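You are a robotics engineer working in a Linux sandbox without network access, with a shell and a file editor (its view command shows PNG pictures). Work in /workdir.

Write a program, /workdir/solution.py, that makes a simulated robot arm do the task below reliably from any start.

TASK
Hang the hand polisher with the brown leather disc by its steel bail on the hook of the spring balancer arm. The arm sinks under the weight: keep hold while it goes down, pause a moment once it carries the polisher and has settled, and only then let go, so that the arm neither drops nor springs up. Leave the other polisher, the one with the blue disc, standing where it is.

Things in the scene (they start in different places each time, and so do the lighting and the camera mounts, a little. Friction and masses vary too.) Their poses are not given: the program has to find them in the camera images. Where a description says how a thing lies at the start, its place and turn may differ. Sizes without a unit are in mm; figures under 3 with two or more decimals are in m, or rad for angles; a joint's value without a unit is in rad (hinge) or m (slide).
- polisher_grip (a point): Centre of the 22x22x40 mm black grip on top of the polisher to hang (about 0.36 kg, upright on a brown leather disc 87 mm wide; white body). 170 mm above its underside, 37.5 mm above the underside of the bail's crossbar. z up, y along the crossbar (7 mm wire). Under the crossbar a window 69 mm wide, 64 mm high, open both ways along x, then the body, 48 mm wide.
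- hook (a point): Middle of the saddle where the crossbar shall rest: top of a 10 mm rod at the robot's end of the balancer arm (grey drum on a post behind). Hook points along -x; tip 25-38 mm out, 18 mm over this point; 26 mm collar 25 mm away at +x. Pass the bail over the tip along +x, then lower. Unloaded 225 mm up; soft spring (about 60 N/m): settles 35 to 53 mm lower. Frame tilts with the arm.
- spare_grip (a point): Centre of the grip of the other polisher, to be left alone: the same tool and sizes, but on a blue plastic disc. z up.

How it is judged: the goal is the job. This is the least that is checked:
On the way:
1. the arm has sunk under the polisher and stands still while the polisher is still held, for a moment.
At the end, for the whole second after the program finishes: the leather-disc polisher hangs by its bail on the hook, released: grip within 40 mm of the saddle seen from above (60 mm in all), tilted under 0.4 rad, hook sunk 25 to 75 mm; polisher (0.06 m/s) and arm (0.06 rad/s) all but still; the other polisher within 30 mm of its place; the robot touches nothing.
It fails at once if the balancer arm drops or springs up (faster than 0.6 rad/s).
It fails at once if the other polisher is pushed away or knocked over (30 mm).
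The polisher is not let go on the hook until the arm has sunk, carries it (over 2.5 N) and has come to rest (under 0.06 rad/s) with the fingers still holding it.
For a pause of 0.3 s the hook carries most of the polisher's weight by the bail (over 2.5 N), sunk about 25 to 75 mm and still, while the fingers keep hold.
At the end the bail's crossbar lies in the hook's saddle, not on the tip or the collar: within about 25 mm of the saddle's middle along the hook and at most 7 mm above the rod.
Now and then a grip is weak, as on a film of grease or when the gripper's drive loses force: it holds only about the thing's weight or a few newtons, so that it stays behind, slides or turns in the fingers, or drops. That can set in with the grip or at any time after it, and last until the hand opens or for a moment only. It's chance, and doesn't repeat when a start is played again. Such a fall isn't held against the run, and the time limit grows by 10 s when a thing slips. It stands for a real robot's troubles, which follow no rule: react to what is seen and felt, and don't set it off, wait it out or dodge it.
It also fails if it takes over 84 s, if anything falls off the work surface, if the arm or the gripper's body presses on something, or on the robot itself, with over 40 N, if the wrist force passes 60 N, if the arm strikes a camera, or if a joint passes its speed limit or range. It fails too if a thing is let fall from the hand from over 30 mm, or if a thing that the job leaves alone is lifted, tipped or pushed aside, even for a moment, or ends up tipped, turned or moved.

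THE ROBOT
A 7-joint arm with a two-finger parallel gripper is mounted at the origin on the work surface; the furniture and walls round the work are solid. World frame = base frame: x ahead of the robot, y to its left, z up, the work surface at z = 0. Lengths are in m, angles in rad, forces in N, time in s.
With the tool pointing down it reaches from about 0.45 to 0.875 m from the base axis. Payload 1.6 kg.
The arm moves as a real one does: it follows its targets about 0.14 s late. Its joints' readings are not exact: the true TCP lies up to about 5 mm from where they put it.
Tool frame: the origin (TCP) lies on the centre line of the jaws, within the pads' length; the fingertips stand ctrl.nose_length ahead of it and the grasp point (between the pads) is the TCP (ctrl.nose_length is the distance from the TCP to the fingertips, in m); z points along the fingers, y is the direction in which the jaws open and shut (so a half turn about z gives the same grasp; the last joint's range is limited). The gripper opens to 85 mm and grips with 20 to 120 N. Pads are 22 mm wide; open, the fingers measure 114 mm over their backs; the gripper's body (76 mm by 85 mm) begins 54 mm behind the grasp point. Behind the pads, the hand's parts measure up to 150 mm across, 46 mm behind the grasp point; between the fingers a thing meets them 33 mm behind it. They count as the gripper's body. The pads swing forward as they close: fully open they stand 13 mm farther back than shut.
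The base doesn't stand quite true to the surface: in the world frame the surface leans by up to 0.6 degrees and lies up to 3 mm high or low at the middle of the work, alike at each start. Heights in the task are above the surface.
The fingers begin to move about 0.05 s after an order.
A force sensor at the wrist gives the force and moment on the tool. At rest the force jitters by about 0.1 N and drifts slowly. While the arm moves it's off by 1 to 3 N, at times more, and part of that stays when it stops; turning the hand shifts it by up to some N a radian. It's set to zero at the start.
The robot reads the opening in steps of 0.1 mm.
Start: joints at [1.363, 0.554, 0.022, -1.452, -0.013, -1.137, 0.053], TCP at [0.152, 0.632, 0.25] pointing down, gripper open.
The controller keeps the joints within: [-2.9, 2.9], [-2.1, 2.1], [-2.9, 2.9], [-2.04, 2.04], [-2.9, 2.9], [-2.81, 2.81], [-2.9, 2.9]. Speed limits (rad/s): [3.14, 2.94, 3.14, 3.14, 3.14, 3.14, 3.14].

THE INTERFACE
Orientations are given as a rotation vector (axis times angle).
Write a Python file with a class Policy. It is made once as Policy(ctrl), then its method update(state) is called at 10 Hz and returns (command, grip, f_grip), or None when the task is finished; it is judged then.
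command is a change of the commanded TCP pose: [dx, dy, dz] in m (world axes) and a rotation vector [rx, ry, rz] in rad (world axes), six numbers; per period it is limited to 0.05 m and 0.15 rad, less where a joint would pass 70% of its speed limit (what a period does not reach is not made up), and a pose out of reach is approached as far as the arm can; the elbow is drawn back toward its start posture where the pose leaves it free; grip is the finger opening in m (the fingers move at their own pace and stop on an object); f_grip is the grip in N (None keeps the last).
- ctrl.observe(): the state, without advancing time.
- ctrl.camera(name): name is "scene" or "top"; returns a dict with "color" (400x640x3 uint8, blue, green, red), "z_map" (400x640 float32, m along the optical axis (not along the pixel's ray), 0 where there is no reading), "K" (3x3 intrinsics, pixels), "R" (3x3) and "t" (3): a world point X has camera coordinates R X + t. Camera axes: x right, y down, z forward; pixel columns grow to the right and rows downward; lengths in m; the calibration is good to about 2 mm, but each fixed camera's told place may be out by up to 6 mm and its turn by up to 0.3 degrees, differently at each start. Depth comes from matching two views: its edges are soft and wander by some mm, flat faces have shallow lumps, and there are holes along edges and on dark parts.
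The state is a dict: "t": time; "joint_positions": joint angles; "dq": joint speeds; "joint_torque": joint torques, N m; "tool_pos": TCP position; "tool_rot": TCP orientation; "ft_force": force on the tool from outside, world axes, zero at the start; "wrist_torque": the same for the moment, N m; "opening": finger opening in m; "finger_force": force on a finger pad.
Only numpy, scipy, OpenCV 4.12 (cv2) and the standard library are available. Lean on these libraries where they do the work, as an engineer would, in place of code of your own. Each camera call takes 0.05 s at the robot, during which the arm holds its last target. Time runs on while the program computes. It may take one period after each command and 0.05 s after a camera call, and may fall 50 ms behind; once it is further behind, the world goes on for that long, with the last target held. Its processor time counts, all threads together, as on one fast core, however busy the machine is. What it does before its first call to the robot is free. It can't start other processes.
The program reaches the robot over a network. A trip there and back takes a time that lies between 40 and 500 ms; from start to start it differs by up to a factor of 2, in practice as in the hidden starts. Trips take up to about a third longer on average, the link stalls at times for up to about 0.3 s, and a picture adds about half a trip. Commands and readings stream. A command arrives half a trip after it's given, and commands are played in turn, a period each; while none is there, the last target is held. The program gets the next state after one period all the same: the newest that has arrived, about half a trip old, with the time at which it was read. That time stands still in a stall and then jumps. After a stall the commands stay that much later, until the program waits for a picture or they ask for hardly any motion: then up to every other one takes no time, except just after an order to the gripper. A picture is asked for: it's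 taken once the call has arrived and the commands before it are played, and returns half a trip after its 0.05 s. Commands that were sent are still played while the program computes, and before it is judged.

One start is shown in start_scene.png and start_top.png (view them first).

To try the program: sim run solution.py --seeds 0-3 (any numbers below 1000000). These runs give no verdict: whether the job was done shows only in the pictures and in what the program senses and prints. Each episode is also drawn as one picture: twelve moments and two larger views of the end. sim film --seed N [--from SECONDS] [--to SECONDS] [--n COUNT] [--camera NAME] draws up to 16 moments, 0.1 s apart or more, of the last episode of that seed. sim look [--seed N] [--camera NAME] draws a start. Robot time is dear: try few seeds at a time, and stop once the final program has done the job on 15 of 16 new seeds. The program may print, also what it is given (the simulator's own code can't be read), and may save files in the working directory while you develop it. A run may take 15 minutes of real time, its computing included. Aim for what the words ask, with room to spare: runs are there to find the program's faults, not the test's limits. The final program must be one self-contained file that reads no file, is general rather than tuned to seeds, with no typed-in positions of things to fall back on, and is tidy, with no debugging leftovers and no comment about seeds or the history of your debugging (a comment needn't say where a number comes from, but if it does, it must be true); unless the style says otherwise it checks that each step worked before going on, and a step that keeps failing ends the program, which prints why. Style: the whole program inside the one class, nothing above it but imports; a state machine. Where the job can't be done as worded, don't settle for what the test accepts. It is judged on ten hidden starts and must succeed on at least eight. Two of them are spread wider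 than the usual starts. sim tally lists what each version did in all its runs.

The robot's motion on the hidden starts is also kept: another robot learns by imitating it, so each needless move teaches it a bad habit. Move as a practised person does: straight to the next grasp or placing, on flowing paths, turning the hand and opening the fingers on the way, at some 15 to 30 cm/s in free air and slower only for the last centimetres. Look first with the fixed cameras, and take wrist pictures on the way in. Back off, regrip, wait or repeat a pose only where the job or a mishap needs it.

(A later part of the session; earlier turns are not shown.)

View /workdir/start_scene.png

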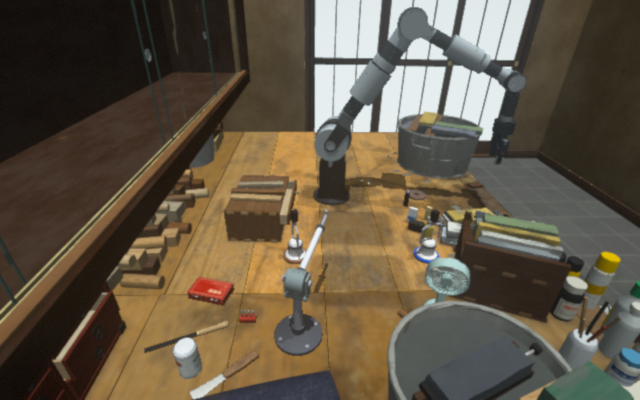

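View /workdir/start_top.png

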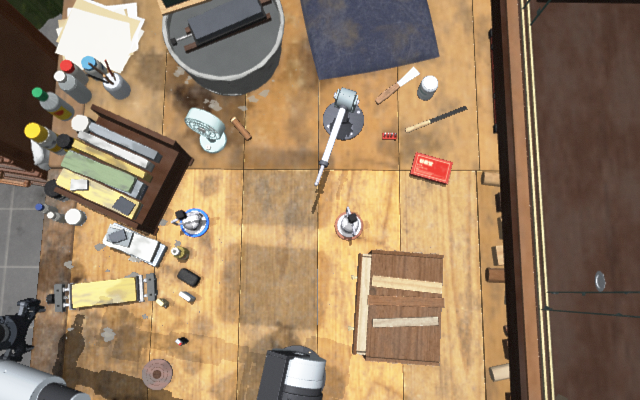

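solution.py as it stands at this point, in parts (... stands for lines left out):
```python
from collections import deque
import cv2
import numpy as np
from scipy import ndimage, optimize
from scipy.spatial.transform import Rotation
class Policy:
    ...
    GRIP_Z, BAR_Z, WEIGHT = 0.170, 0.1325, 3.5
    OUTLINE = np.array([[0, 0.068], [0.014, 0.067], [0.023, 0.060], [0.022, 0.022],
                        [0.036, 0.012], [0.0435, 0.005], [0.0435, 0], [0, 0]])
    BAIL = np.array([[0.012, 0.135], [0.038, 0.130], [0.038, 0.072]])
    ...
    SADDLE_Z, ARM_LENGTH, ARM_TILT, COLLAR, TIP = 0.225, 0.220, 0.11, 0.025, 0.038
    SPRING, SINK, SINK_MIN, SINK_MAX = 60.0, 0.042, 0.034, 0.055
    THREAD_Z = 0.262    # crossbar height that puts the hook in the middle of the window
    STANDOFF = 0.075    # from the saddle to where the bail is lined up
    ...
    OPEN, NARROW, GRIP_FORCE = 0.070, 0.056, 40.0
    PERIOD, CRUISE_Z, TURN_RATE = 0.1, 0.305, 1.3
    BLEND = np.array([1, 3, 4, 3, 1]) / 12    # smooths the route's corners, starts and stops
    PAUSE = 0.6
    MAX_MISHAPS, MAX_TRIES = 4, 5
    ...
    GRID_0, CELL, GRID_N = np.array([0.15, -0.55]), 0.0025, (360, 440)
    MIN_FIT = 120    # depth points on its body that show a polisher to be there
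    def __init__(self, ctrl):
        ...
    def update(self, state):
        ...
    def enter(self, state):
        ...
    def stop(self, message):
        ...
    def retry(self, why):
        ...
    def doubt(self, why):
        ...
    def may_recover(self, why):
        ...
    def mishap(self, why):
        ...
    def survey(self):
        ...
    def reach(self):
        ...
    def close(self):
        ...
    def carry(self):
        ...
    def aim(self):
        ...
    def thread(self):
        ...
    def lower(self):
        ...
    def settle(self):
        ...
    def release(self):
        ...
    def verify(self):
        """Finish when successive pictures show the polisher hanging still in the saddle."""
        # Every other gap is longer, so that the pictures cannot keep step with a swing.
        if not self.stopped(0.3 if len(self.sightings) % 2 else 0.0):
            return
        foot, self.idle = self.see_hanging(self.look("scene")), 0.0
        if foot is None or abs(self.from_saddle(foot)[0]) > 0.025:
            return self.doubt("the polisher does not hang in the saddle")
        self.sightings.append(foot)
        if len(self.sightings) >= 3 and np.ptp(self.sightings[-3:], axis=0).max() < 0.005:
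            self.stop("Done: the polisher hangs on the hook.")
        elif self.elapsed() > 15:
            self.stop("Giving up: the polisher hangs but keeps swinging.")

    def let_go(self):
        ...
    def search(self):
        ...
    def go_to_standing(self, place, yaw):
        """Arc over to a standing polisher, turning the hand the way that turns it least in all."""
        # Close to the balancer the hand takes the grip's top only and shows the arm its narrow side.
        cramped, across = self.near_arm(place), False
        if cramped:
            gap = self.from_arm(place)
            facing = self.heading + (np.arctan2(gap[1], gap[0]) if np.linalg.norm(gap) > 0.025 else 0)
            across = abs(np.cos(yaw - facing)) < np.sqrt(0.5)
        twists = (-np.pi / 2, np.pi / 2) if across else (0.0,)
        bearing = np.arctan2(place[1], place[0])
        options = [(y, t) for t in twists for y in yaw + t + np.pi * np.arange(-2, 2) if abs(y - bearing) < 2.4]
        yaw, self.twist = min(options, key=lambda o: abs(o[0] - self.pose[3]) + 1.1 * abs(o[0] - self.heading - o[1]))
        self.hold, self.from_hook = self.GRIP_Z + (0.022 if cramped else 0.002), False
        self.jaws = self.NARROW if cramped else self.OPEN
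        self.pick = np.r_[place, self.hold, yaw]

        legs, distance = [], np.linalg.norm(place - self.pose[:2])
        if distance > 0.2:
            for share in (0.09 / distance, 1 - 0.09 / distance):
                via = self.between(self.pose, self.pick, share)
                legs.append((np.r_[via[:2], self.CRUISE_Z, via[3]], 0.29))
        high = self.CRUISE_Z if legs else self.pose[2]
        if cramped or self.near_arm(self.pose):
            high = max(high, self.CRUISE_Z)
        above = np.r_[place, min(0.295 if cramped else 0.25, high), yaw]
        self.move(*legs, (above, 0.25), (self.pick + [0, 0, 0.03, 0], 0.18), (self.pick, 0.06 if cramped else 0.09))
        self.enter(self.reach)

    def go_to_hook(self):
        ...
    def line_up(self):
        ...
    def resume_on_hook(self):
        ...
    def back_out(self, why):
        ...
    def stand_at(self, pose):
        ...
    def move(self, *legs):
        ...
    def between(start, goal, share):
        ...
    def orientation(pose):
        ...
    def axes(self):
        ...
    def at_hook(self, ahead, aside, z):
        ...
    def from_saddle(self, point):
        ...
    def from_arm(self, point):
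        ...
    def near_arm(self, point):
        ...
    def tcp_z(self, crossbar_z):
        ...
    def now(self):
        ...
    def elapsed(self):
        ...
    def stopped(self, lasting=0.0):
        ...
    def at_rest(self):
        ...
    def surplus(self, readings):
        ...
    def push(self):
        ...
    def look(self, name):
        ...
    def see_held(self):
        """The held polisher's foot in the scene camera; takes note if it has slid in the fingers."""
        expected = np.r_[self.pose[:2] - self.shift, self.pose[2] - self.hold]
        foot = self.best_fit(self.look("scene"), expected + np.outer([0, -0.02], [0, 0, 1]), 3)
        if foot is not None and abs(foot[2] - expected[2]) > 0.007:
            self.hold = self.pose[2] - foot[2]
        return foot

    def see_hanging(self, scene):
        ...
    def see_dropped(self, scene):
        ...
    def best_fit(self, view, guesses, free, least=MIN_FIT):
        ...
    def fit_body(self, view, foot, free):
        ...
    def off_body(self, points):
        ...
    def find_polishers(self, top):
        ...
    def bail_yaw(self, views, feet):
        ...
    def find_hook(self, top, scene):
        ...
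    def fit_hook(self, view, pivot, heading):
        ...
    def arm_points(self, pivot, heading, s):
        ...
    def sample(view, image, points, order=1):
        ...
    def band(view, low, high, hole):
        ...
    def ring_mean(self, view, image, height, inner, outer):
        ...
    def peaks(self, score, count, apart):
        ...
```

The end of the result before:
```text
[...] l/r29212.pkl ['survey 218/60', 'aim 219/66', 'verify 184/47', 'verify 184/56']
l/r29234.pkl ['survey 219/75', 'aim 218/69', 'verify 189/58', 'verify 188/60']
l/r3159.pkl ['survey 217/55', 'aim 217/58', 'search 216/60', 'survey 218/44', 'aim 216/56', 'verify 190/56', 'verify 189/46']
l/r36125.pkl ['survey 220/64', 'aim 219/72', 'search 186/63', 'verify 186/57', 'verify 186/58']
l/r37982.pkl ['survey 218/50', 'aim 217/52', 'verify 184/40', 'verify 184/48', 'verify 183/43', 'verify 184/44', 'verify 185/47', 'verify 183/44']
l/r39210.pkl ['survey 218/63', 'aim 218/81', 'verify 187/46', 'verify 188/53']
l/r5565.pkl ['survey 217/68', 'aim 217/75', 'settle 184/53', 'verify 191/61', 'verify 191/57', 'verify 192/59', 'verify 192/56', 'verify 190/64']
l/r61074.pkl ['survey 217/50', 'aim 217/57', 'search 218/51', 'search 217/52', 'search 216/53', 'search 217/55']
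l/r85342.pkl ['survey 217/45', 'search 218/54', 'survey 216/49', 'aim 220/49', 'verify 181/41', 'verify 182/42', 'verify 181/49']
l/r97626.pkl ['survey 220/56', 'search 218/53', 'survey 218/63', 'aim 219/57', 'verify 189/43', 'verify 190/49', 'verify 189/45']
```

```bash
cd /workdir; python3 - <<'E'
s=open('solution.py').read()
i=s.index("        high = self.CRUISE_Z if legs");j=s.index("        self.move(*legs, (above, 0.25)")
s=s[:i]+'''        above = np.r_[place, 0.295 if cramped else min(0.25, self.CRUISE_Z if legs else self.pose[2]), yaw]
'''+s[j:]
open('solution.py','w').write(s)
E
inj(){ cat > f.txt <<E
    def fault(self,r):
        if self.state.__name__=='$1' and 'n' not in self.ev: self.ev['n']=-$2
        if 'n' in self.ev:
            self.ev['n']+=1
            if 0<self.ev['n']<=$4: return r[0],0.027,r[2]
        return r
E
python3 mk.py f.txt; echo "== $1 $2"; sim run dev.py --seeds $3 | cut -c1-420 ; }
inj thread 5 102 3; inj thread 7 104 3; inj carry 12 106 3; inj lower 5 108 4
```

```text
== thread 5
seed 102: ran (23.43 s, 0.08 s of it while the program computed)
  peaks (forces smoothed over 0.04 s; joint_speed as a share of its limit): {'wrist_N': 12.6, 'joint_speed': 0.13}
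  printed:
      held [ 0.4587 -0.0207  0.1268] pose [ 0.4616 -0.0213  0.3015 -0.401 ] shift [0.0028 0.0032] hold 0.1720
    Recovering: the polisher slipped out of the fingers.
      hang t9.9 None
       fit [0.4065 0.2348 0.    ] (array([0.4065, 0.2348, 0.    ]), 0)
       fit [ 0.4971 -0.0378  0.    ] (array([ 0.5105, -0.0496,  0.    ]), 358)
       fit [ 0.5059 -0.0421  0.    ] (array([ 0.5105, -0.0496,  0.    ]), 358)
       fit [ 0.5155 -0.0469  0.    ] (array([ 0.5105, -0.0496,  0.    ]), 358)
       fit [ 0.5219 -0.0501  0.    ] (array([ 0.5105, -0.0496,  0.    ]), 358)
      held [ 0.4581 -0.0246  0.1281] pose [ 0.4618 -0.0251  0.3215 -0.401 ] shift [ 0.0029 -0.0006] hold 0.1920
      surplus 0.49 zero -0.03 sink 0.0420
      hang t20.1 (array([ 0.    , -0.0026]), 'sink 0.0404')
      hang t21.0 (array([-0.0006, -0.0057]), 'sink 0.0396')
      hang t21.5 (array([ 0.0001, -0.0041]), 'sink 0.0405')
    Done: the polisher hangs on the hook.
       close@3.7 carry@4.4 aim@6.5 thread@6.6 lower@8.1 let_go@8.4 search@9.1 reach@9.9 close@11.7 carry@12.6 aim@14.6 thread@14.7 lower@16.2 settle@17.9 release@18.8 verify@19.2 end@21.5
      pick [ 0.5134 -0.0502  0.192  -0.5411] hook [ 0.5279 -0.0537] -0.40095805942518575 l/r61074.pkl
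seed 102 drawn, picture: /workdir/pics/film_23_102.png
1 run
== thread 7
seed 104: ran (20.09 s, 0.08 s of it while the program computed)
  peaks (forces smoothed over 0.04 s; joint_speed as a share of its limit): {'wrist_N': 7.75, 'joint_speed': 0.41}
  printed:
      held [ 0.4931 -0.0094  0.1317] pose [ 0.4873 -0.0136  0.3015 -0.0724] shift [-0.0035  0.0006] hold 0.1720
    Recovering: the polisher slipped out of the fingers.
       fit [ 0.5656 -0.0196  0.0505] (array([ 0.5549, -0.022 ,  0.047 ]), 244)
       fit [ 0.5406 -0.0178  0.0505] (array([ 0.5549, -0.022 ,  0.047 ]), 244)
      hang t12.2 (array([-0.0104, -0.0031]), 'sink 0.0455')
      surplus -0.27 zero 0.26 sink 0.0455
      hang t16.7 (array([-0.0113, -0.0026]), 'sink 0.0453')
      hang t17.3 (array([-0.013 , -0.0026]), 'sink 0.0452')
      hang t17.7 (array([-0.0167, -0.0019]), 'sink 0.0464')
      hang t18.3 (array([-0.0161, -0.0012]), 'sink 0.0458')
    Done: the polisher hangs on the hook.
       close@5.3 carry@6.1 aim@8.9 thread@9.0 lower@10.2 let_go@10.7 search@11.3 reach@12.2 close@14.0 settle@14.6 release@15.3 verify@15.8 end@18.3
      pick [ 0.5494 -0.0221  0.219  -0.0724] hook [ 0.5656 -0.0196] -0.07241827041865749 l/r41139.pkl
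seed 104 drawn, picture: /workdir/pics/film_24_104.png
1 run
== carry 12
seed 106: ran (24.1 s, 0.07 s of it while the program computed)
  peaks (forces smoothed over 0.04 s; joint_speed as a share of its limit): {'wrist_N': 8.79, 'joint_speed': 0.14}
  printed:
    Recovering: the polisher slipped out of the fingers.
      hang t10.7 None
       fit [ 0.4309 -0.3619  0.    ] (array([ 0.4309, -0.3619,  0.    ]), 0)
       fit [ 0.4922 -0.2171  0.    ] (array([ 0.4948, -0.2108,  0.    ]), 361)
       fit [ 0.4959 -0.2019  0.    ] (array([ 0.4948, -0.2108,  0.    ]), 361)
       fit [ 0.5014 -0.1732  0.    ] (array([ 0.4948, -0.2106,  0.    ]), 337)
       fit [ 0.5045 -0.152   0.    ] (array([ 0.5193, -0.178 ,  0.    ]), 87)
      held [ 0.5289 -0.0023  0.1306] pose [ 0.5243 -0.0041  0.3015 -0.1713] shift [-0.0045 -0.0009] hold 0.1720
      surplus -0.14 zero 0.12 sink 0.0420
      hang t21.1 (array([-0.0022,  0.0004]), 'sink 0.0410')
      hang t21.8 (array([-0.0009, -0.0004]), 'sink 0.0410')
      hang t22.3 (array([-0.0021,  0.0007]), 'sink 0.0397')
    Done: the polisher hangs on the hook.
       close@6.3 carry@7.2 let_go@9.3 search@10.1 reach@10.7 close@13.2 carry@13.9 aim@15.8 thread@15.9 lower@17.2 settle@18.9 release@19.7 verify@20.1 end@22.3
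      pick [ 0.4903 -0.2116  0.172  -0.3491] hook [ 0.6027 -0.016 ] -0.17131262813102488 l/r87120.pkl
seed 106 drawn, picture: /workdir/pics/film_25_106.png
1 run
== lower 5
seed 108: ran (18.22 s, 0.07 s of it while the program computed)
  peaks (forces smoothed over 0.04 s; joint_speed as a share of its limit): {'wrist_N': 5.14, 'joint_speed': 0.33}
  printed:
      held [ 0.5068 -0.0077  0.1299] pose [ 0.5057 -0.0146  0.3015 -0.3691] shift [ 0.0016 -0.0029] hold 0.1720
      surplus 1.76 zero -0.20 sink 0.0420
       fit [ 0.574  -0.0388  0.0505] (array([ 0.5728, -0.0414,  0.0344]), 299)
       fit [ 0.574  -0.0388  0.0305] (array([ 0.5728, -0.0412,  0.0217]), 506)
      held [ 0.5728 -0.0412  0.0217] pose [ 0.5729 -0.0457  0.2225 -0.3691] shift [-0.0011 -0.0069] hold 0.2008
      surplus 0.17 zero -0.20 sink 0.0489
      hang t15.2 (array([-0.0002, -0.0032]), 'sink 0.0450')
      hang t16.0 (array([ 0.0002, -0.0032]), 'sink 0.0453')
      hang t16.4 (array([ 0.0004, -0.0031]), 'sink 0.0452')
    Done: the polisher hangs on the hook.
       close@3.9 carry@4.6 aim@7.6 thread@7.7 lower@9.0 settle@10.6 release@13.8 verify@14.3 end@16.4
      pick [0.4226 0.1679 0.172  1.693 ] hook [ 0.574  -0.0388] -0.36911055126554226 l/r19800.pkl
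seed 108 drawn, picture: /workdir/pics/film_26_108.png
1 run
```

```bash
cd /workdir; python3 - <<'E'
s=open('solution.py').read()
def rep(a,b,n=1):
    global s
    assert s.count(a)==n,(a,s.count(a)); s=s.replace(a,b)
rep("np.outer([0, -0.02], [0, 0, 1])","np.outer([0, -0.017, -0.034], [0, 0, 1])")
rep('''            self.stop("Done: the polisher hangs on the hook.")
''','''            sink, ahead = self.SADDLE_Z - self.BAR_Z - foot[2], self.from_saddle(foot)[0]
            self.stop(f"Done: the polisher hangs {ahead * 1e3:+.0f} mm from the saddle's middle, "
                      f"and the hook has sunk {sink * 1e3:.0f} mm.")
''')
open('solution.py','w').write(s)
E
sed -n 1,400p solution.py; awk 'length>120' solution.py
```

```text
from collections import deque

import cv2
import numpy as np
from scipy import ndimage, optimize
from scipy.spatial.transform import Rotation


class Policy:
    """Hangs the leather-disc polisher on the hook of the spring balancer.

    States: survey > reach > close > carry > aim > thread > lower > settle > release > verify.
    A mishap leads through let_go > search back to reach or survey.
    Poses are (x, y, z, yaw) of the downward hand. Its jaws close along the bail's crossbar,
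    or across it where the balancer's arm would be in the way.
    """

    # Polisher: heights over its underside; body outline and half the bail as (radius, height).
    GRIP_Z, BAR_Z, WEIGHT = 0.170, 0.1325, 3.5
    OUTLINE = np.array([[0, 0.068], [0.014, 0.067], [0.023, 0.060], [0.022, 0.022],
                        [0.036, 0.012], [0.0435, 0.005], [0.0435, 0], [0, 0]])
    BAIL = np.array([[0.012, 0.135], [0.038, 0.130], [0.038, 0.072]])

    # Balancer: unloaded shape, spring rate, and the usual, least and greatest sink under load.
    SADDLE_Z, ARM_LENGTH, ARM_TILT, COLLAR, TIP = 0.225, 0.220, 0.11, 0.025, 0.038
    SPRING, SINK, SINK_MIN, SINK_MAX = 60.0, 0.042, 0.034, 0.055
    THREAD_Z = 0.262    # crossbar height that puts the hook in the middle of the window
    STANDOFF = 0.075    # from the saddle to where the bail is lined up

    # Hand and motion.
    OPEN, NARROW, GRIP_FORCE = 0.070, 0.056, 40.0
    PERIOD, CRUISE_Z, TURN_RATE = 0.1, 0.305, 1.3
    BLEND = np.array([1, 3, 4, 3, 1]) / 12    # smooths the route's corners, starts and stops
    PAUSE = 0.6
    MAX_MISHAPS, MAX_TRIES = 4, 5

    # Searched part of the bench: corner, cell size and cell counts in x and y.
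    GRID_0, CELL, GRID_N = np.array([0.15, -0.55]), 0.0025, (360, 440)
    MIN_FIT = 120    # depth points on its body that show a polisher to be there

    def __init__(self, ctrl):
        self.ctrl = ctrl
        self.readings = deque(maxlen=40)
        self.route = deque()
        self.recent = None         # the last route points, blended into the command
        self.pose = None           # commanded pose
        self.jaws = self.OPEN
        self.heading = None        # of the hook's +x axis
        self.seen_saddle = None    # saddle as the scene camera places it
        self.shift = np.zeros(2)   # from the scene camera's places to the hand's
        self.spare = None          # place of the polisher to be left alone
        self.pick = None           # grasp pose
        self.twist = 0.0           # yaw of the hand relative to the held polisher
        self.hold = None           # height of the TCP over the held polisher's underside
        self.unloaded = 0.0        # vertical force on the empty hand
        self.from_hook = False     # the polisher being grasped already hangs
        self.lost_at = []          # the hand's last places before a mishap
        self.sightings = []        # of the released polisher
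        self.mishaps = 0
        self.idle = 0.0            # time since the command stopped changing
        self.enter(self.survey)

    # ------------------------------------------------------------------ state machine

    def update(self, state):
        if not self.readings or state["t"] > self.now["t"]:
            self.readings.append(state)
        if self.pose is None:
            x_axis = Rotation.from_rotvec(state["tool_rot"]).apply([1, 0, 0])
            self.stand_at(np.r_[state["tool_pos"], np.arctan2(x_axis[1], x_axis[0])])

        holding = self.state in (self.carry, self.aim, self.thread, self.lower, self.settle)
        if holding and self.now["opening"] < 0.016:
            self.mishap("the polisher slipped out of the fingers")
        else:
            self.state()
        if self.state is None:
            return None

        self.recent.append(self.route.popleft() if self.route else self.recent[-1])
        pose = self.BLEND @ np.array(self.recent)
        self.idle = self.idle + self.PERIOD if np.allclose(pose, self.pose, 0, 1e-7) else 0.0
        turn = (self.orientation(pose) * self.orientation(self.pose).inv()).as_rotvec()
        command, self.pose = np.r_[pose[:3] - self.pose[:3], turn], pose
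        return command, self.jaws, self.GRIP_FORCE

    def enter(self, state):
        self.state, self.tries = state, 0
        self.entered = self.now["t"] if self.readings else 0.0

    def stop(self, message):
        print(message)
        self.state = None

    def retry(self, why):
        """Stay in this state for another try, unless it keeps failing."""
        self.tries += 1
        if self.tries >= self.MAX_TRIES:
            self.stop(f"Giving up: {why}.")

    def doubt(self, why):
        """Look once more before calling it a mishap."""
        self.tries += 1
        if self.tries >= 2:
            self.mishap(why)

    def may_recover(self, why):
        """Break off the current move, and end the program if mishaps keep coming."""
        self.route.clear()
        self.mishaps += 1
        if self.mishaps > self.MAX_MISHAPS:
            self.stop(f"Giving up: {why}.")
            return False
        print(f"Recovering: {why}.")
        return True

    def mishap(self, why):
        """Start over from wherever the polisher now is."""
        if self.may_recover(why):
            self.lost_at = [r["tool_pos"][:2] for r in list(self.readings)[-4:]]
            self.jaws = self.OPEN
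            self.enter(self.let_go)

    def survey(self):
        """Find the hook and the standing polisher with both cameras, and set off."""
        if not self.stopped():
            return
        top, scene = self.look("top"), self.look("scene")
        if self.heading is None and not self.find_hook(top, scene):
            return self.retry("the balancer's hook is not to be seen")
        place, spare = self.find_polishers(top)
        if spare is not None:
            self.spare = spare
        if place is None:
            return self.retry("no upright polisher with a leather disc is to be seen")
        views, feet = [top], [np.r_[place, 0]]
        foot, count = self.fit_body(scene, feet[0], 2)
        if count >= self.MIN_FIT:
            views.append(scene)
            feet.append(foot)
            self.shift = (place - foot[:2]) / 2
            place = place - self.shift
        self.go_to_standing(place, self.bail_yaw(views, feet))

    def reach(self):
        """Come down round the grip."""
        if self.now["tool_pos"][2] < self.pick[2] + 0.05 and self.push()[2] > 10:
            self.mishap("the hand met something on the way down")
        elif self.stopped():
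            self.jaws = 0.0
            self.enter(self.close)

    def close(self):
        """Wait for a firm hold on the grip's flat sides; note the empty hand's force meanwhile."""
        opening = self.now["opening"]
        if 0.017 < opening < 0.026 and self.now["finger_force"] > 0.5 * self.GRIP_FORCE:
            free = [r["ft_force"][2] for r in self.readings if r["opening"] > 0.034]
            self.unloaded = np.mean(free[-4:])
            if self.from_hook:
                self.resume_on_hook()
            else:
                self.go_to_hook()
        elif opening < 0.016:
            self.mishap("the fingers closed on nothing")
        elif self.elapsed() > 2.2:
            self.mishap("the fingers got no firm hold")

    def carry(self):
        """Bring the polisher to the height of the hook."""
        if self.stopped(0.1):
            self.enter(self.aim)

    def aim(self):
        """See where the held polisher is relative to the hook, and pass the bail over the tip."""
        foot = self.see_held()
        if foot is None:
            return self.doubt("the polisher is not to be seen in the hand")
        # A difference beyond what the calibration allows is the polisher hanging askew in the fingers.
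        self.shift = self.shift + np.clip(self.pose[:2] - foot[:2] - self.shift, -0.014, 0.014)
        z = self.line_up()[2]
        if z > self.pose[2] + 0.006:
            self.move((np.r_[self.pose[:2], z, self.pose[3]], 0.10))
        self.move((self.at_hook(0, 0, z), 0.12), (self.at_hook(0, 0, self.tcp_z(self.SADDLE_Z + 0.01)), 0.10))
        self.enter(self.thread)

    def thread(self):
        """Go straight on into the descent, unless the bail strikes the hook."""
        if np.linalg.norm(self.push()[:2]) > 8:
            self.back_out("the bail struck the hook")
        elif not self.route:
            self.move((self.at_hook(0, 0, self.tcp_z(self.SADDLE_Z - self.SINK)), 0.045))
            self.enter(self.lower)

    def lower(self):
        """Ride the arm down, stopping early if it pushes back with more than the weight."""
        if self.surplus(list(self.readings)[-3:]) > 2.0:
            self.route.clear()
        if self.stopped():
            self.enter(self.settle)

    def settle(self):
        """Pause with the fingers shut; let go only once the hook alone carries the weight."""
        rest = self.at_rest()
        if len(rest) < 5 or rest[-1]["t"] - rest[0]["t"] < self.PAUSE:
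            if self.idle > 2.5:    # the arm has fallen short of its commands: go on from where it is
                self.stand_at(np.r_[self.now["tool_pos"], self.pose[3]])
                self.retry("the hand does not come to rest on the hook")
            return
        surplus = self.surplus(rest)
        if surplus < -0.75 * self.WEIGHT:
            return self.back_out("the hook does not take the weight")
        if abs(surplus) > 1.0:    # more than the spring's spread: has it slid in the fingers?
            self.see_held()
        # Friction in the balancer makes the balance a band, and takes up part of any correction.
        step = 0.0 if -0.4 < surplus < 0.7 else 0.75 * surplus / self.SPRING
        limits = [self.tcp_z(self.SADDLE_Z - sink) for sink in (self.SINK_MAX, self.SINK_MIN)]
        z = np.clip(self.pose[2] + step, *limits)
        if abs(z - self.pose[2]) > 0.004:
            self.move((np.r_[self.pose[:2], z, self.pose[3]], 0.04))
            self.retry("the arm finds no balance")
        elif abs(surplus) > 1.2:
            self.retry("the hook's load does not match the polisher's weight")
        else:
            self.jaws = self.OPEN
            self.enter(self.release)

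    def release(self):
        """Withdraw upward once the fingers are off the grip."""
        if self.now["opening"] > 0.032:
            self.move((self.pose + [0, 0, 0.07, 0], 0.16))
            self.sightings = []
            self.enter(self.verify)
        elif self.elapsed() > 3:
            self.stop("Giving up: the fingers do not open.")

    def verify(self):
        """Finish when successive pictures show the polisher hanging still in the saddle."""
        # Every other gap is longer, so that the pictures cannot keep step with a swing.
        if not self.stopped(0.3 if len(self.sightings) % 2 else 0.0):
            return
        foot, self.idle = self.see_hanging(self.look("scene")), 0.0
        if foot is None or abs(self.from_saddle(foot)[0]) > 0.025:
            return self.doubt("the polisher does not hang in the saddle")
        self.sightings.append(foot)
        if len(self.sightings) >= 3 and np.ptp(self.sightings[-3:], axis=0).max() < 0.005:
            sink, ahead = self.SADDLE_Z - self.BAR_Z - foot[2], self.from_saddle(foot)[0]
            self.stop(f"Done: the polisher hangs {ahead * 1e3:+.0f} mm from the saddle's middle, "
                      f"and the hook has sunk {sink * 1e3:.0f} mm.")
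        elif self.elapsed() > 15:
            self.stop("Giving up: the polisher hangs but keeps swinging.")

    def let_go(self):
        """With the fingers open, lift them clear of the grip."""
        if self.now["opening"] > 0.04 or self.elapsed() > 2:
            here = self.recent[-1]
            clear = self.CRUISE_Z if self.near_arm(here) else 0.235
            self.move((np.r_[here[:2], max(here[2], clear), here[3]], 0.15))
            self.enter(self.search)

    def search(self):
        """Regrasp the polisher on the hook or on the bench; failing that, clear the top camera's view."""
        if not self.stopped(0.1):
            return
        scene = self.look("scene")
        foot = self.see_hanging(scene)
        if foot is not None:
            ahead, aside = self.from_saddle(foot)
            # A hanging polisher tilts about the rod, so its grip leans the other way from its foot.
            self.hold, self.twist, self.from_hook = self.GRIP_Z + 0.002, 0.0, True
            self.pick = self.at_hook(ahead, -0.3 * aside, foot[2] + self.hold)
            self.move((np.r_[self.pick[:2], self.pick[2] + 0.055, self.heading], 0.15), (self.pick, 0.08))
            return self.enter(self.reach)
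        foot = self.see_dropped(scene)
        if foot is not None:
            return self.go_to_standing(foot[:2] + self.shift, self.bail_yaw([scene], [foot]))
        raised = np.r_[self.pose[:2], self.CRUISE_Z]
        swung = Rotation.from_euler("z", 0.5).apply(raised)
        self.move((np.r_[raised, self.pose[3]], 0.2), (np.r_[swung, self.pose[3]], 0.28))
        self.enter(self.survey)

    # ------------------------------------------------------------------ routes

    def go_to_standing(self, place, yaw):
        """Arc over to a standing polisher, turning the hand the way that turns it least in all."""
        # Close to the balancer the hand takes the grip's top only and shows the arm its narrow side.
        cramped, across = self.near_arm(place), False
        if cramped:
            gap = self.from_arm(place)
            facing = self.heading + (np.arctan2(gap[1], gap[0]) if np.linalg.norm(gap) > 0.025 else 0)
            across = abs(np.cos(yaw - facing)) < np.sqrt(0.5)
        twists = (-np.pi / 2, np.pi / 2) if across else (0.0,)
        bearing = np.arctan2(place[1], place[0])
        options = [(y, t) for t in twists for y in yaw + t + np.pi * np.arange(-2, 2) if abs(y - bearing) < 2.4]
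        yaw, self.twist = min(options, key=lambda o: abs(o[0] - self.pose[3]) + 1.1 * abs(o[0] - self.heading - o[1]))
        self.hold, self.from_hook = self.GRIP_Z + (0.022 if cramped else 0.002), False
        self.jaws = self.NARROW if cramped else self.OPEN
        self.pick = np.r_[place, self.hold, yaw]

        legs, distance = [], np.linalg.norm(place - self.pose[:2])
        if distance > 0.2:
            for share in (0.09 / distance, 1 - 0.09 / distance):
                via = self.between(self.pose, self.pick, share)
                legs.append((np.r_[via[:2], self.CRUISE_Z, via[3]], 0.29))
        above = np.r_[place, 0.295 if cramped else min(0.25, self.CRUISE_Z if legs else self.pose[2]), yaw]
        self.move(*legs, (above, 0.25), (self.pick + [0, 0, 0.03, 0], 0.18), (self.pick, 0.06 if cramped else 0.09))
        self.enter(self.reach)

    def go_to_hook(self):
        """Lift the polisher and bring it round in front of the hook's tip."""
        ahead, aside = self.from_saddle(self.pose)
        goal = self.line_up()
        lifted = self.pose + [0, 0, 0.055, 0]
        if ahead < -self.STANDOFF:
            share = 0.08 / max(abs(aside), 0.16)
            via = self.at_hook(share * (ahead + self.STANDOFF) - self.STANDOFF, share * aside, goal[2] - 0.015)
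            legs = [(lifted, 0.16), (via, 0.25)]
        elif abs(aside) > 0.03:    # from beside the arm: keep wide of it until past the tip
            lifted[:2] = self.at_hook(ahead, np.copysign(max(abs(aside), 0.08), aside), 0)[:2]
            via = self.at_hook(-self.STANDOFF, np.copysign(0.08, aside), goal[2] - 0.015)
            legs = [(lifted, 0.16), (via, 0.25)]
        else:    # from under the hook: draw it out before it rises
            low = self.pose + [0, 0, 0.014, 0]
            legs = [(low, 0.05), (np.r_[goal[:2], low[2:]], 0.12)]
        self.move(*legs, (goal, 0.18))
        self.enter(self.carry)

    def line_up(self):
        """The pose in front of the tip; it uses the window's play to keep away from a nearby spare."""
        offset, z = np.array([-self.STANDOFF, 0.0]), self.tcp_z(self.THREAD_Z)
        if self.spare is not None:
            away = offset - self.from_saddle(self.spare)
            lack = 0.11 - np.linalg.norm(away)
            if lack > 0:
                offset += np.clip(lack * away / np.linalg.norm(away), -0.015, [0.008, 0.015])
                z += 0.008
        return self.at_hook(*offset, z)

    def resume_on_hook(self):
        """After a regrasp on the hook: pause there if it lies well, else lift it and seat it anew."""
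        if abs(self.from_saddle(self.pose)[0]) < 0.012:
            self.idle = 0.0
            return self.enter(self.settle)
        self.move((np.r_[self.pose[:2], self.line_up()[2:]], 0.045))
        self.enter(self.carry)

    def back_out(self, why):
        """Take the held polisher back in front of the tip to aim again."""
        if self.may_recover(why):
            goal = self.line_up()
            self.move((np.r_[self.recent[-1][:2], goal[2:]], 0.045), (goal, 0.12))
            self.enter(self.carry)

    def stand_at(self, pose):
        self.pose, self.idle = pose, 0.0
        self.recent = deque([pose] * len(self.BLEND), maxlen=len(self.BLEND))

    def move(self, *legs):
        """Queue one flowing route through (pose, speed) legs."""
        poses, times = [self.route[-1] if self.route else self.recent[-1]], [0.0]
        for goal, speed in legs:
            start = poses[-1]
            for share in np.linspace(0, 1, 13)[1:]:
                pose = self.between(start, goal, share)
                step = pose - poses[-1]
                times.append(times[-1] + max(np.linalg.norm(step[:3]) / speed, abs(step[3]) / self.TURN_RATE, 1e-6))
                poses.append(pose)
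        ticks = np.linspace(0, times[-1], int(np.ceil(times[-1] / self.PERIOD)) + 1)[1:]
        self.route.extend(np.column_stack([np.interp(ticks, times, c) for c in np.transpose(poses)]))

    @staticmethod
    def between(start, goal, share):
        """A pose part of the way along, on an arc about the base so as to stay within reach."""
        a, b = (np.r_[np.hypot(p[0], p[1]), np.arctan2(p[1], p[0]), p[2:]] for p in (start, goal))
        radius, bearing, z, yaw = a + share * (b - a)
        return np.array([radius * np.cos(bearing), radius * np.sin(bearing), z, yaw])

    @staticmethod
    def orientation(pose):
        """Hand orientation but for the constant flip; it leans a little where the elbow would reach its stop."""
        radius = np.hypot(pose[0], pose[1])
        lean = np.clip((0.448 - 0.65 * (pose[2] - 0.172) - radius) / 0.28, 0, 0.3)
        tangent = np.array([-pose[1], pose[0], 0]) / radius
        return Rotation.from_rotvec(lean * tangent) * Rotation.from_euler("z", pose[3])

    def axes(self):
        c, s = np.cos(self.heading), np.sin(self.heading)
        return np.array([[c, s], [-s, c]])

    def at_hook(self, ahead, aside, z):
        place = self.seen_saddle + self.shift + np.array([ahead, aside]) @ self.axes()
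        return np.r_[place, z, self.heading + self.twist]

    def from_saddle(self, point):
        return self.axes() @ (point[:2] - self.seen_saddle - self.shift)

    def from_arm(self, point):
        """Offset of a point from the nearest part of the balancer's arm, seen from above."""
        ahead, aside = self.from_saddle(point)
        return np.array([min(ahead + self.TIP, 0), aside])
```

```bash
cd /workdir; python3 - <<'E'
s=open('solution.py').read()
i=s.index("        if foot is None:\n            return self.doubt(\"the polisher is not to be seen in the hand\")");j=s.index("        z = self.line_up()[2]\n")
s=s[:i]+'''        if foot is not None:
            # A difference beyond what the calibration allows is the polisher hanging askew in the fingers.
            self.shift = self.shift + np.clip(self.pose[:2] - foot[:2] - self.shift, -0.014, 0.014)
        elif self.tries == 0 or self.now["finger_force"] < 1:
            return self.doubt("the polisher is neither seen nor felt in the hand")
        else:
            print("The polisher is felt but not seen: aiming by the first pictures.")
'''+s[j:]
open('solution.py','w').write(s)
E
sim run solution.py --seeds 2000-2007 | grep -v drawn
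```

```text
seed 2000: ran (17.27 s, 0.09 s of it while the program computed)
  peaks (forces smoothed over 0.04 s; joint_speed as a share of its limit): {'wrist_N': 4.55, 'joint_speed': 0.28}
  printed:
    Done: the polisher hangs +0 mm from the saddle's middle, and the hook has sunk 41 mm.
seed 2001: ran (15.69 s, 0.07 s of it while the program computed)
  peaks (forces smoothed over 0.04 s; joint_speed as a share of its limit): {'wrist_N': 4.63, 'joint_speed': 0.29}
  printed:
    Done: the polisher hangs -2 mm from the saddle's middle, and the hook has sunk 49 mm.
seed 2002: ran (14.3 s, 0.08 s of it while the program computed)
  peaks (forces smoothed over 0.04 s; joint_speed as a share of its limit): {'wrist_N': 4.47, 'joint_speed': 0.31}
  printed:
    Done: the polisher hangs -1 mm from the saddle's middle, and the hook has sunk 47 mm.
seed 2003: ran (16.01 s, 0.1 s of it while the program computed)
  peaks (forces smoothed over 0.04 s; joint_speed as a share of its limit): {'wrist_N': 11.05, 'joint_speed': 0.19}
  printed:
    Done: the polisher hangs +3 mm from the saddle's middle, and the hook has sunk 47 mm.
seed 2004: ran (16.07 s, 0.08 s of it while the program computed)
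  peaks (forces smoothed over 0.04 s; joint_speed as a share of its limit): {'wrist_N': 4.13, 'joint_speed': 0.3}
  printed:
    Done: the polisher hangs +0 mm from the saddle's middle, and the hook has sunk 43 mm.
seed 2005: ran (15.91 s, 0.08 s of it while the program computed)
  peaks (forces smoothed over 0.04 s; joint_speed as a share of its limit): {'wrist_N': 4.43, 'joint_speed': 0.42}
  printed:
    Done: the polisher hangs -0 mm from the saddle's middle, and the hook has sunk 46 mm.
seed 2006: ran (17.31 s, 0.09 s of it while the program computed)
  peaks (forces smoothed over 0.04 s; joint_speed as a share of its limit): {'wrist_N': 5.13, 'joint_speed': 0.42}
  printed:
    Done: the polisher hangs -1 mm from the saddle's middle, and the hook has sunk 44 mm.
seed 2007: ran (16.45 s, 0.07 s of it while the program computed)
  peaks (forces smoothed over 0.04 s; joint_speed as a share of its limit): {'wrist_N': 4.56, 'joint_speed': 0.15}
  printed:
    Done: the polisher hangs -1 mm from the saddle's middle, and the hook has sunk 48 mm.
8 run
```

```bash
cd /workdir; sim run solution.py --seeds 2008-2015 | grep -v drawn; sim tally | tail -4; python3 - <<'E'
import cv2,glob,numpy as np
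I=[]
for s in range(2000,2016):
    i=cv2.imread(glob.glob(f'pics/film_*_{s}.png')[0])[845:1045,790:1090];i=cv2.resize(i,None,fx=1.6,fy=1.6,interpolation=cv2.INTER_CUBIC);I.append(cv2.putText(i,str(s),(3,20),0,.6,(0,255,255),2))
cv2.imwrite('a.png',np.vstack([np.hstack(I[k:k+4]) for k in range(0,16,4)]))
E
```

View /workdir/a.png

```text
seed 2008: ran (14.82 s, 0.08 s of it while the program computed)
  peaks (forces smoothed over 0.04 s; joint_speed as a share of its limit): {'wrist_N': 12.2, 'joint_speed': 0.23}
  printed:
    Done: the polisher hangs -2 mm from the saddle's middle, and the hook has sunk 37 mm.
seed 2009: ran (15.33 s, 0.09 s of it while the program computed)
  peaks (forces smoothed over 0.04 s; joint_speed as a share of its limit): {'wrist_N': 4.41, 'joint_speed': 0.33}
  printed:
    Done: the polisher hangs +2 mm from the saddle's middle, and the hook has sunk 47 mm.
seed 2010: ran (24.08 s, 0.13 s of it while the program computed)
  peaks (forces smoothed over 0.04 s; joint_speed as a share of its limit): {'wrist_N': 4.49, 'joint_speed': 0.25}
  printed:
    Recovering: the polisher slipped out of the fingers.
    Done: the polisher hangs -1 mm from the saddle's middle, and the hook has sunk 47 mm.
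seed 2011: ran (16.52 s, 0.07 s of it while the program computed)
  peaks (forces smoothed over 0.04 s; joint_speed as a share of its limit): {'wrist_N': 3.95, 'joint_speed': 0.37}
  printed:
    Done: the polisher hangs +2 mm from the saddle's middle, and the hook has sunk 40 mm.
seed 2012: ran (16.16 s, 0.07 s of it while the program computed)
  peaks (forces smoothed over 0.04 s; joint_speed as a share of its limit): {'wrist_N': 4.38, 'joint_speed': 0.3}
  printed:
    Done: the polisher hangs -1 mm from the saddle's middle, and the hook has sunk 44 mm.
seed 2013: ran (15.67 s, 0.08 s of it while the program computed)
  peaks (forces smoothed over 0.04 s; joint_speed as a share of its limit): {'wrist_N': 4.18, 'joint_speed': 0.14}
  printed:
    Done: the polisher hangs -2 mm from the saddle's middle, and the hook has sunk 44 mm.
seed 2014: ran (16.22 s, 0.07 s of it while the program computed)
  peaks (forces smoothed over 0.04 s; joint_speed as a share of its limit): {'wrist_N': 4.34, 'joint_speed': 0.18}
  printed:
    Done: the polisher hangs -3 mm from the saddle's middle, and the hook has sunk 46 mm.
seed 2015: ran (27.22 s, 0.19 s of it while the program computed)
  peaks (forces smoothed over 0.04 s; joint_speed as a share of its limit): {'wrist_N': 11.86, 'joint_speed': 0.19}
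  printed:
    Recovering: the polisher slipped out of the fingers.
    Recovering: the polisher slipped out of the fingers.
    Done: the polisher hangs +1 mm from the saddle's middle, and the hook has sunk 47 mm.
8 run
version 13, dev.py: 1 runs, on seeds 104; peak wrist force 8 N, highest fall 31 mm, largest shift of a thing to be left alone 0 mm
version 14, dev.py: 1 runs, on seeds 106; peak wrist force 9 N, highest fall 56 mm, largest shift of a thing to be left alone 0 mm
version 15, dev.py: 1 runs, on seeds 108; peak wrist force 5 N, highest fall 4 mm, largest shift of a thing to be left alone 0 mm
version 16, solution.py as it stands: 16 runs, on seeds 2000-2015; peak wrist force 12 N, highest fall 0 mm, largest shift of a thing to be left alone 0 mm
```

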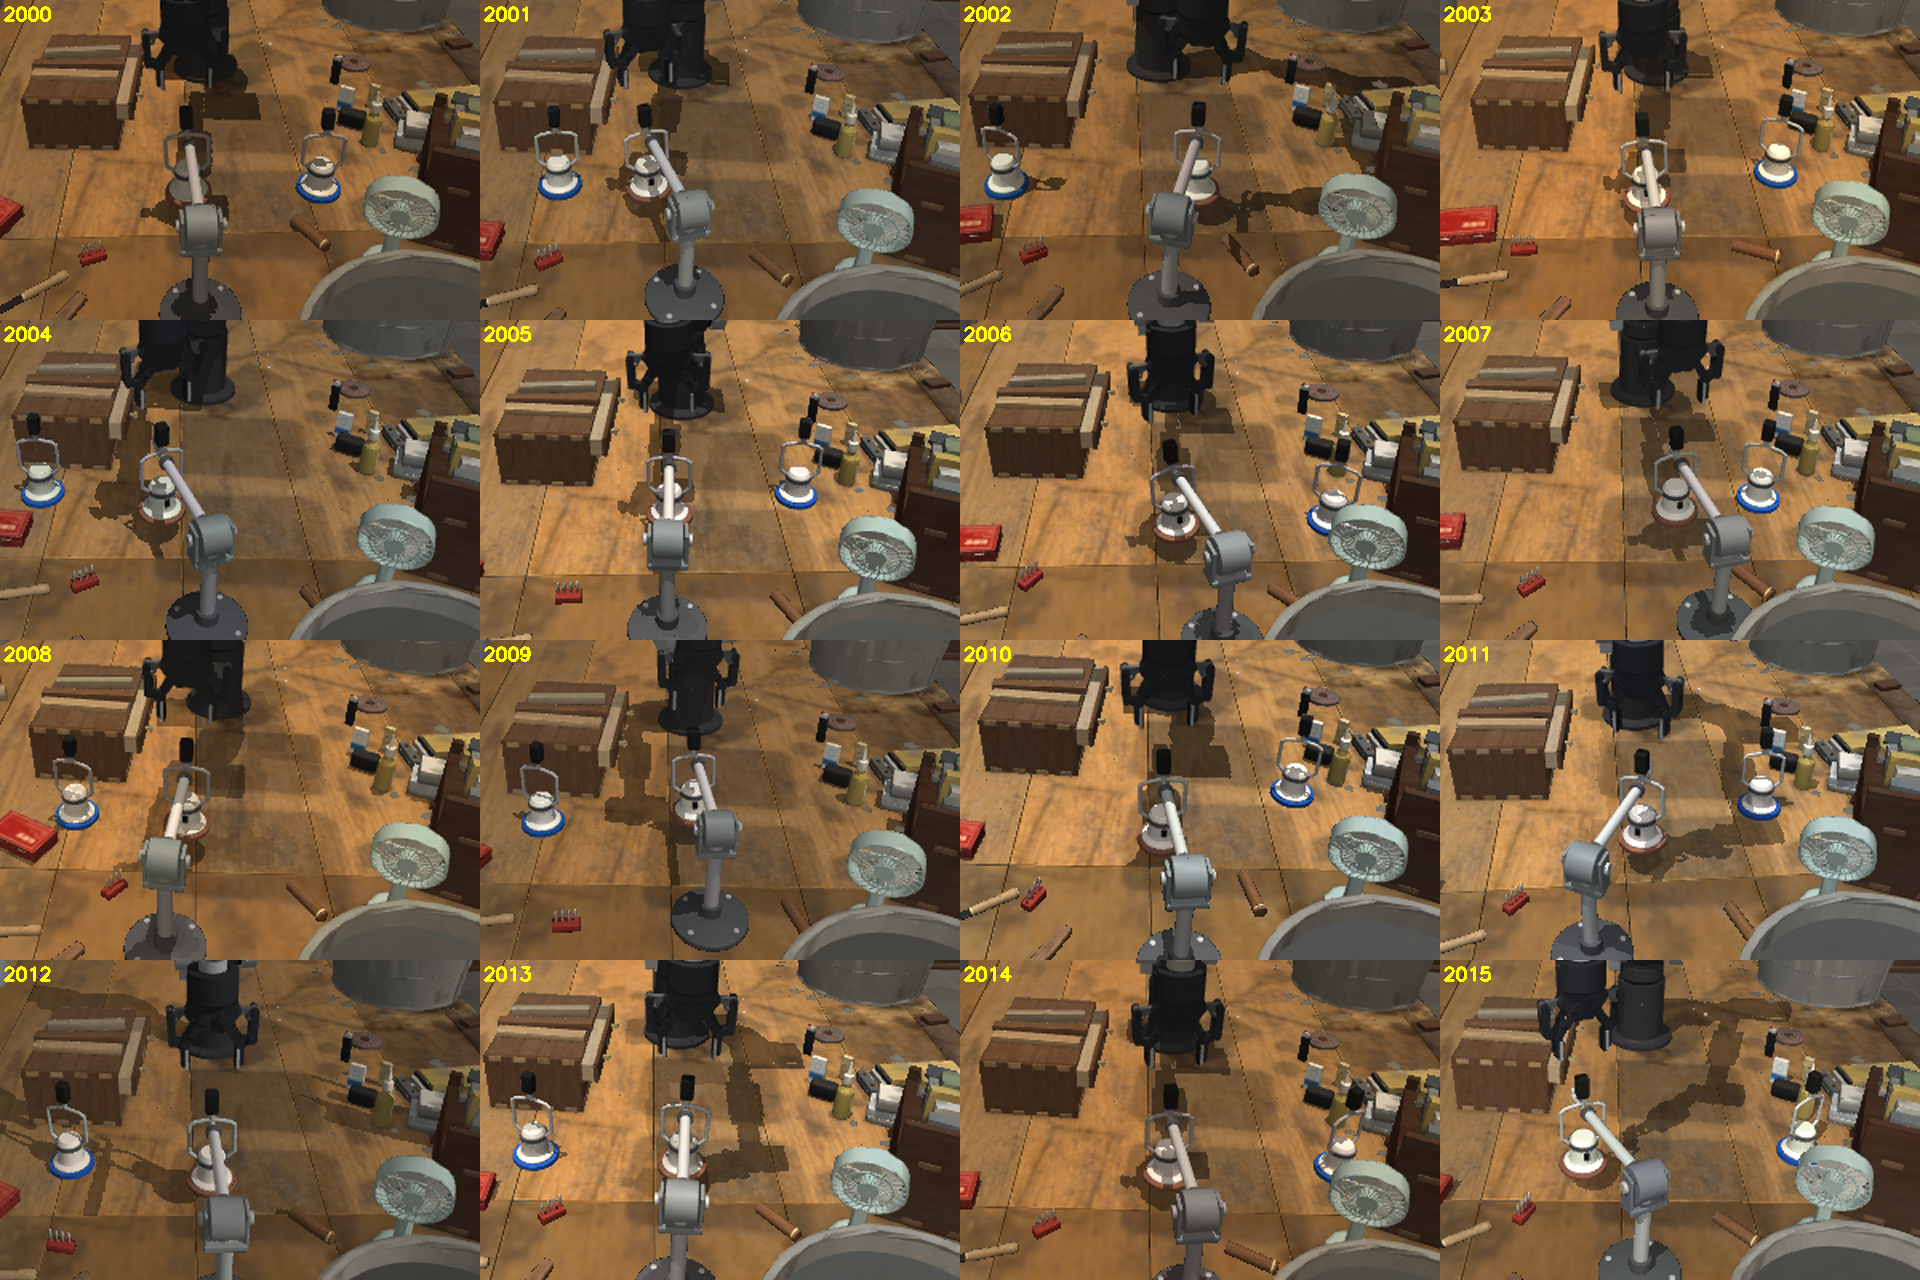

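```bash
cd /workdir; sim film --seed 2015 --from 5 --to 20 --n 16; sim film --seed 2010 --from 5 --to 15 --n 16; python3 - <<'E'
import cv2,glob,numpy as np
R=[]
for s in(2015,2010):
    I=cv2.imread(glob.glob(f'pics/part_*_{s}.png')[0]);T=[]
    for k in range(16):
        t=I[k//4*225:,k%4*300:][:225,:300];c=cv2.resize(t[60:180,105:185],None,fx=3,fy=3,interpolation=cv2.INTER_CUBIC);c[:16,:90]=t[:16,:90];T.append(c)
    R+=[np.hstack(T[:8]),np.hstack(T[8:])]
cv2.imwrite('a.png',np.vstack(R))
E
sim tally | cut -c1-170
```

View /workdir/a.png

```text
picture: /workdir/pics/part_3_2015.png
picture: /workdir/pics/part_4_2010.png
versions 1-4: 13 runs
version 5, dev_7.py: 1 runs, on seeds 7; peak wrist force 9 N, highest fall 64 mm, largest shift of a thing to be left alone 0 mm
version 6, dev_8.py: 1 runs, on seeds 8; peak wrist force 8 N, highest fall 103 mm, largest shift of a thing to be left alone 0 mm
version 7, dev_9.py: 1 runs, on seeds 9; peak wrist force 11 N, highest fall 28 mm, largest shift of a thing to be left alone 0 mm
version 8, dev.py: 2 runs, on seeds 113,137; peak wrist force 6 N, highest fall 0 mm, largest shift of a thing to be left alone 0 mm
version 9, dev.py: 1 runs, on seeds 114; peak wrist force 14 N, highest fall 0 mm, largest shift of a thing to be left alone 0 mm
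version 10, dev.py: 2 runs, on seeds 100-101; peak wrist force 5 N, highest fall 60 mm, largest shift of a thing to be left alone 0 mm
version 11, dev.py: 1 runs, on seeds 102; peak wrist force 20 N, highest fall 84 mm, largest shift of a thing to be left alone 0 mm
version 12, dev.py: 1 runs, on seeds 102; peak wrist force 13 N, highest fall 82 mm, largest shift of a thing to be left alone 0 mm
version 13, dev.py: 1 runs, on seeds 104; peak wrist force 8 N, highest fall 31 mm, largest shift of a thing to be left alone 0 mm
version 14, dev.py: 1 runs, on seeds 106; peak wrist force 9 N, highest fall 56 mm, largest shift of a thing to be left alone 0 mm
version 15, dev.py: 1 runs, on seeds 108; peak wrist force 5 N, highest fall 4 mm, largest shift of a thing to be left alone 0 mm
version 16, solution.py as it stands: 16 runs, on seeds 2000-2015; peak wrist force 12 N, highest fall 0 mm, largest shift of a thing to be left alone 0 mm
```

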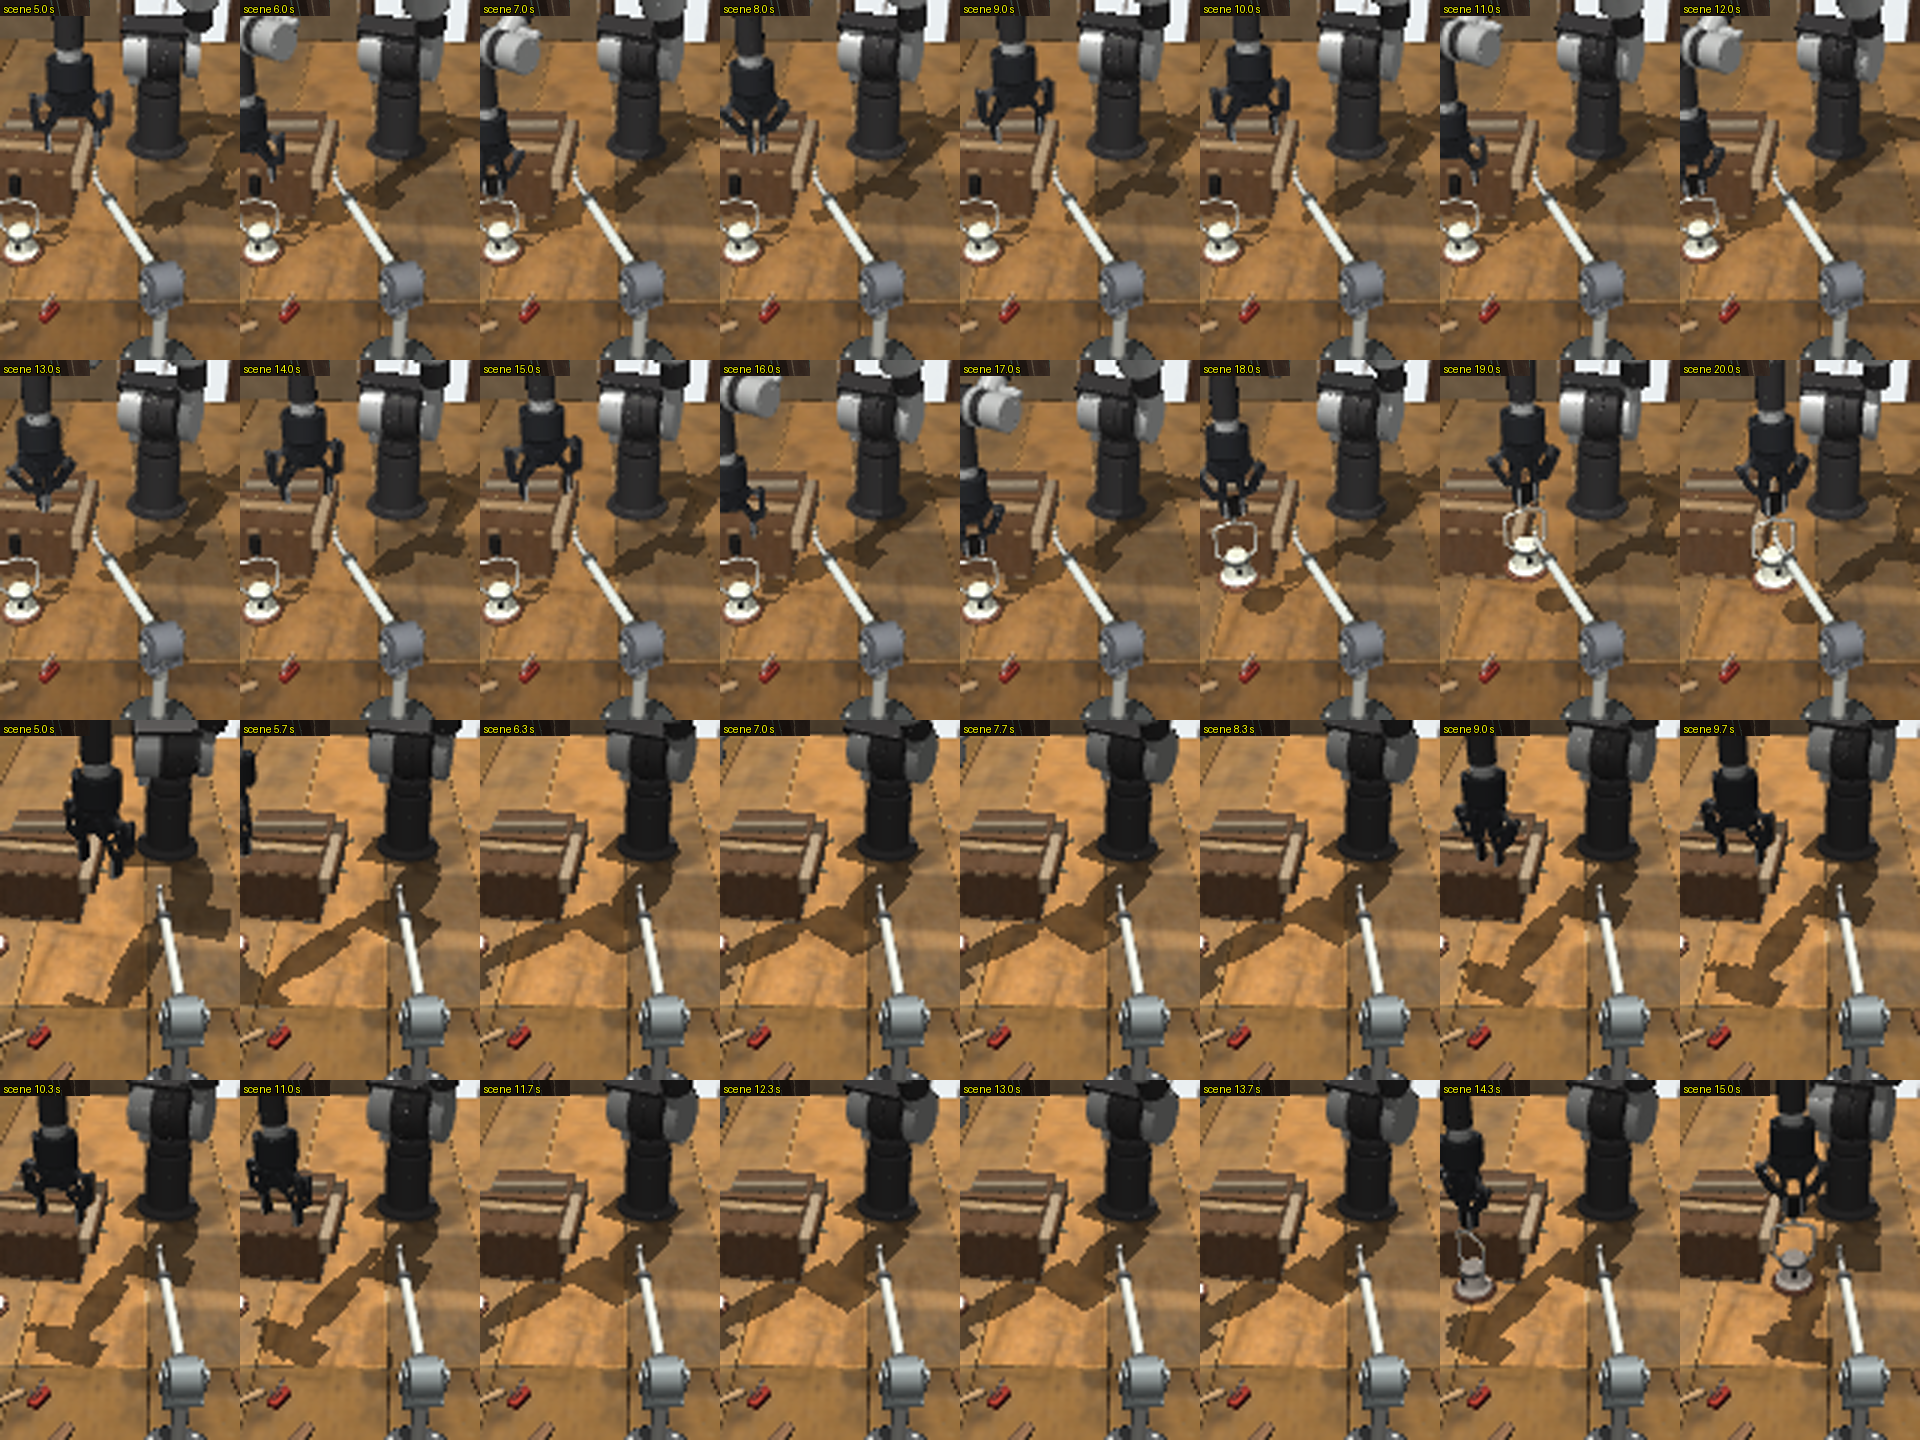

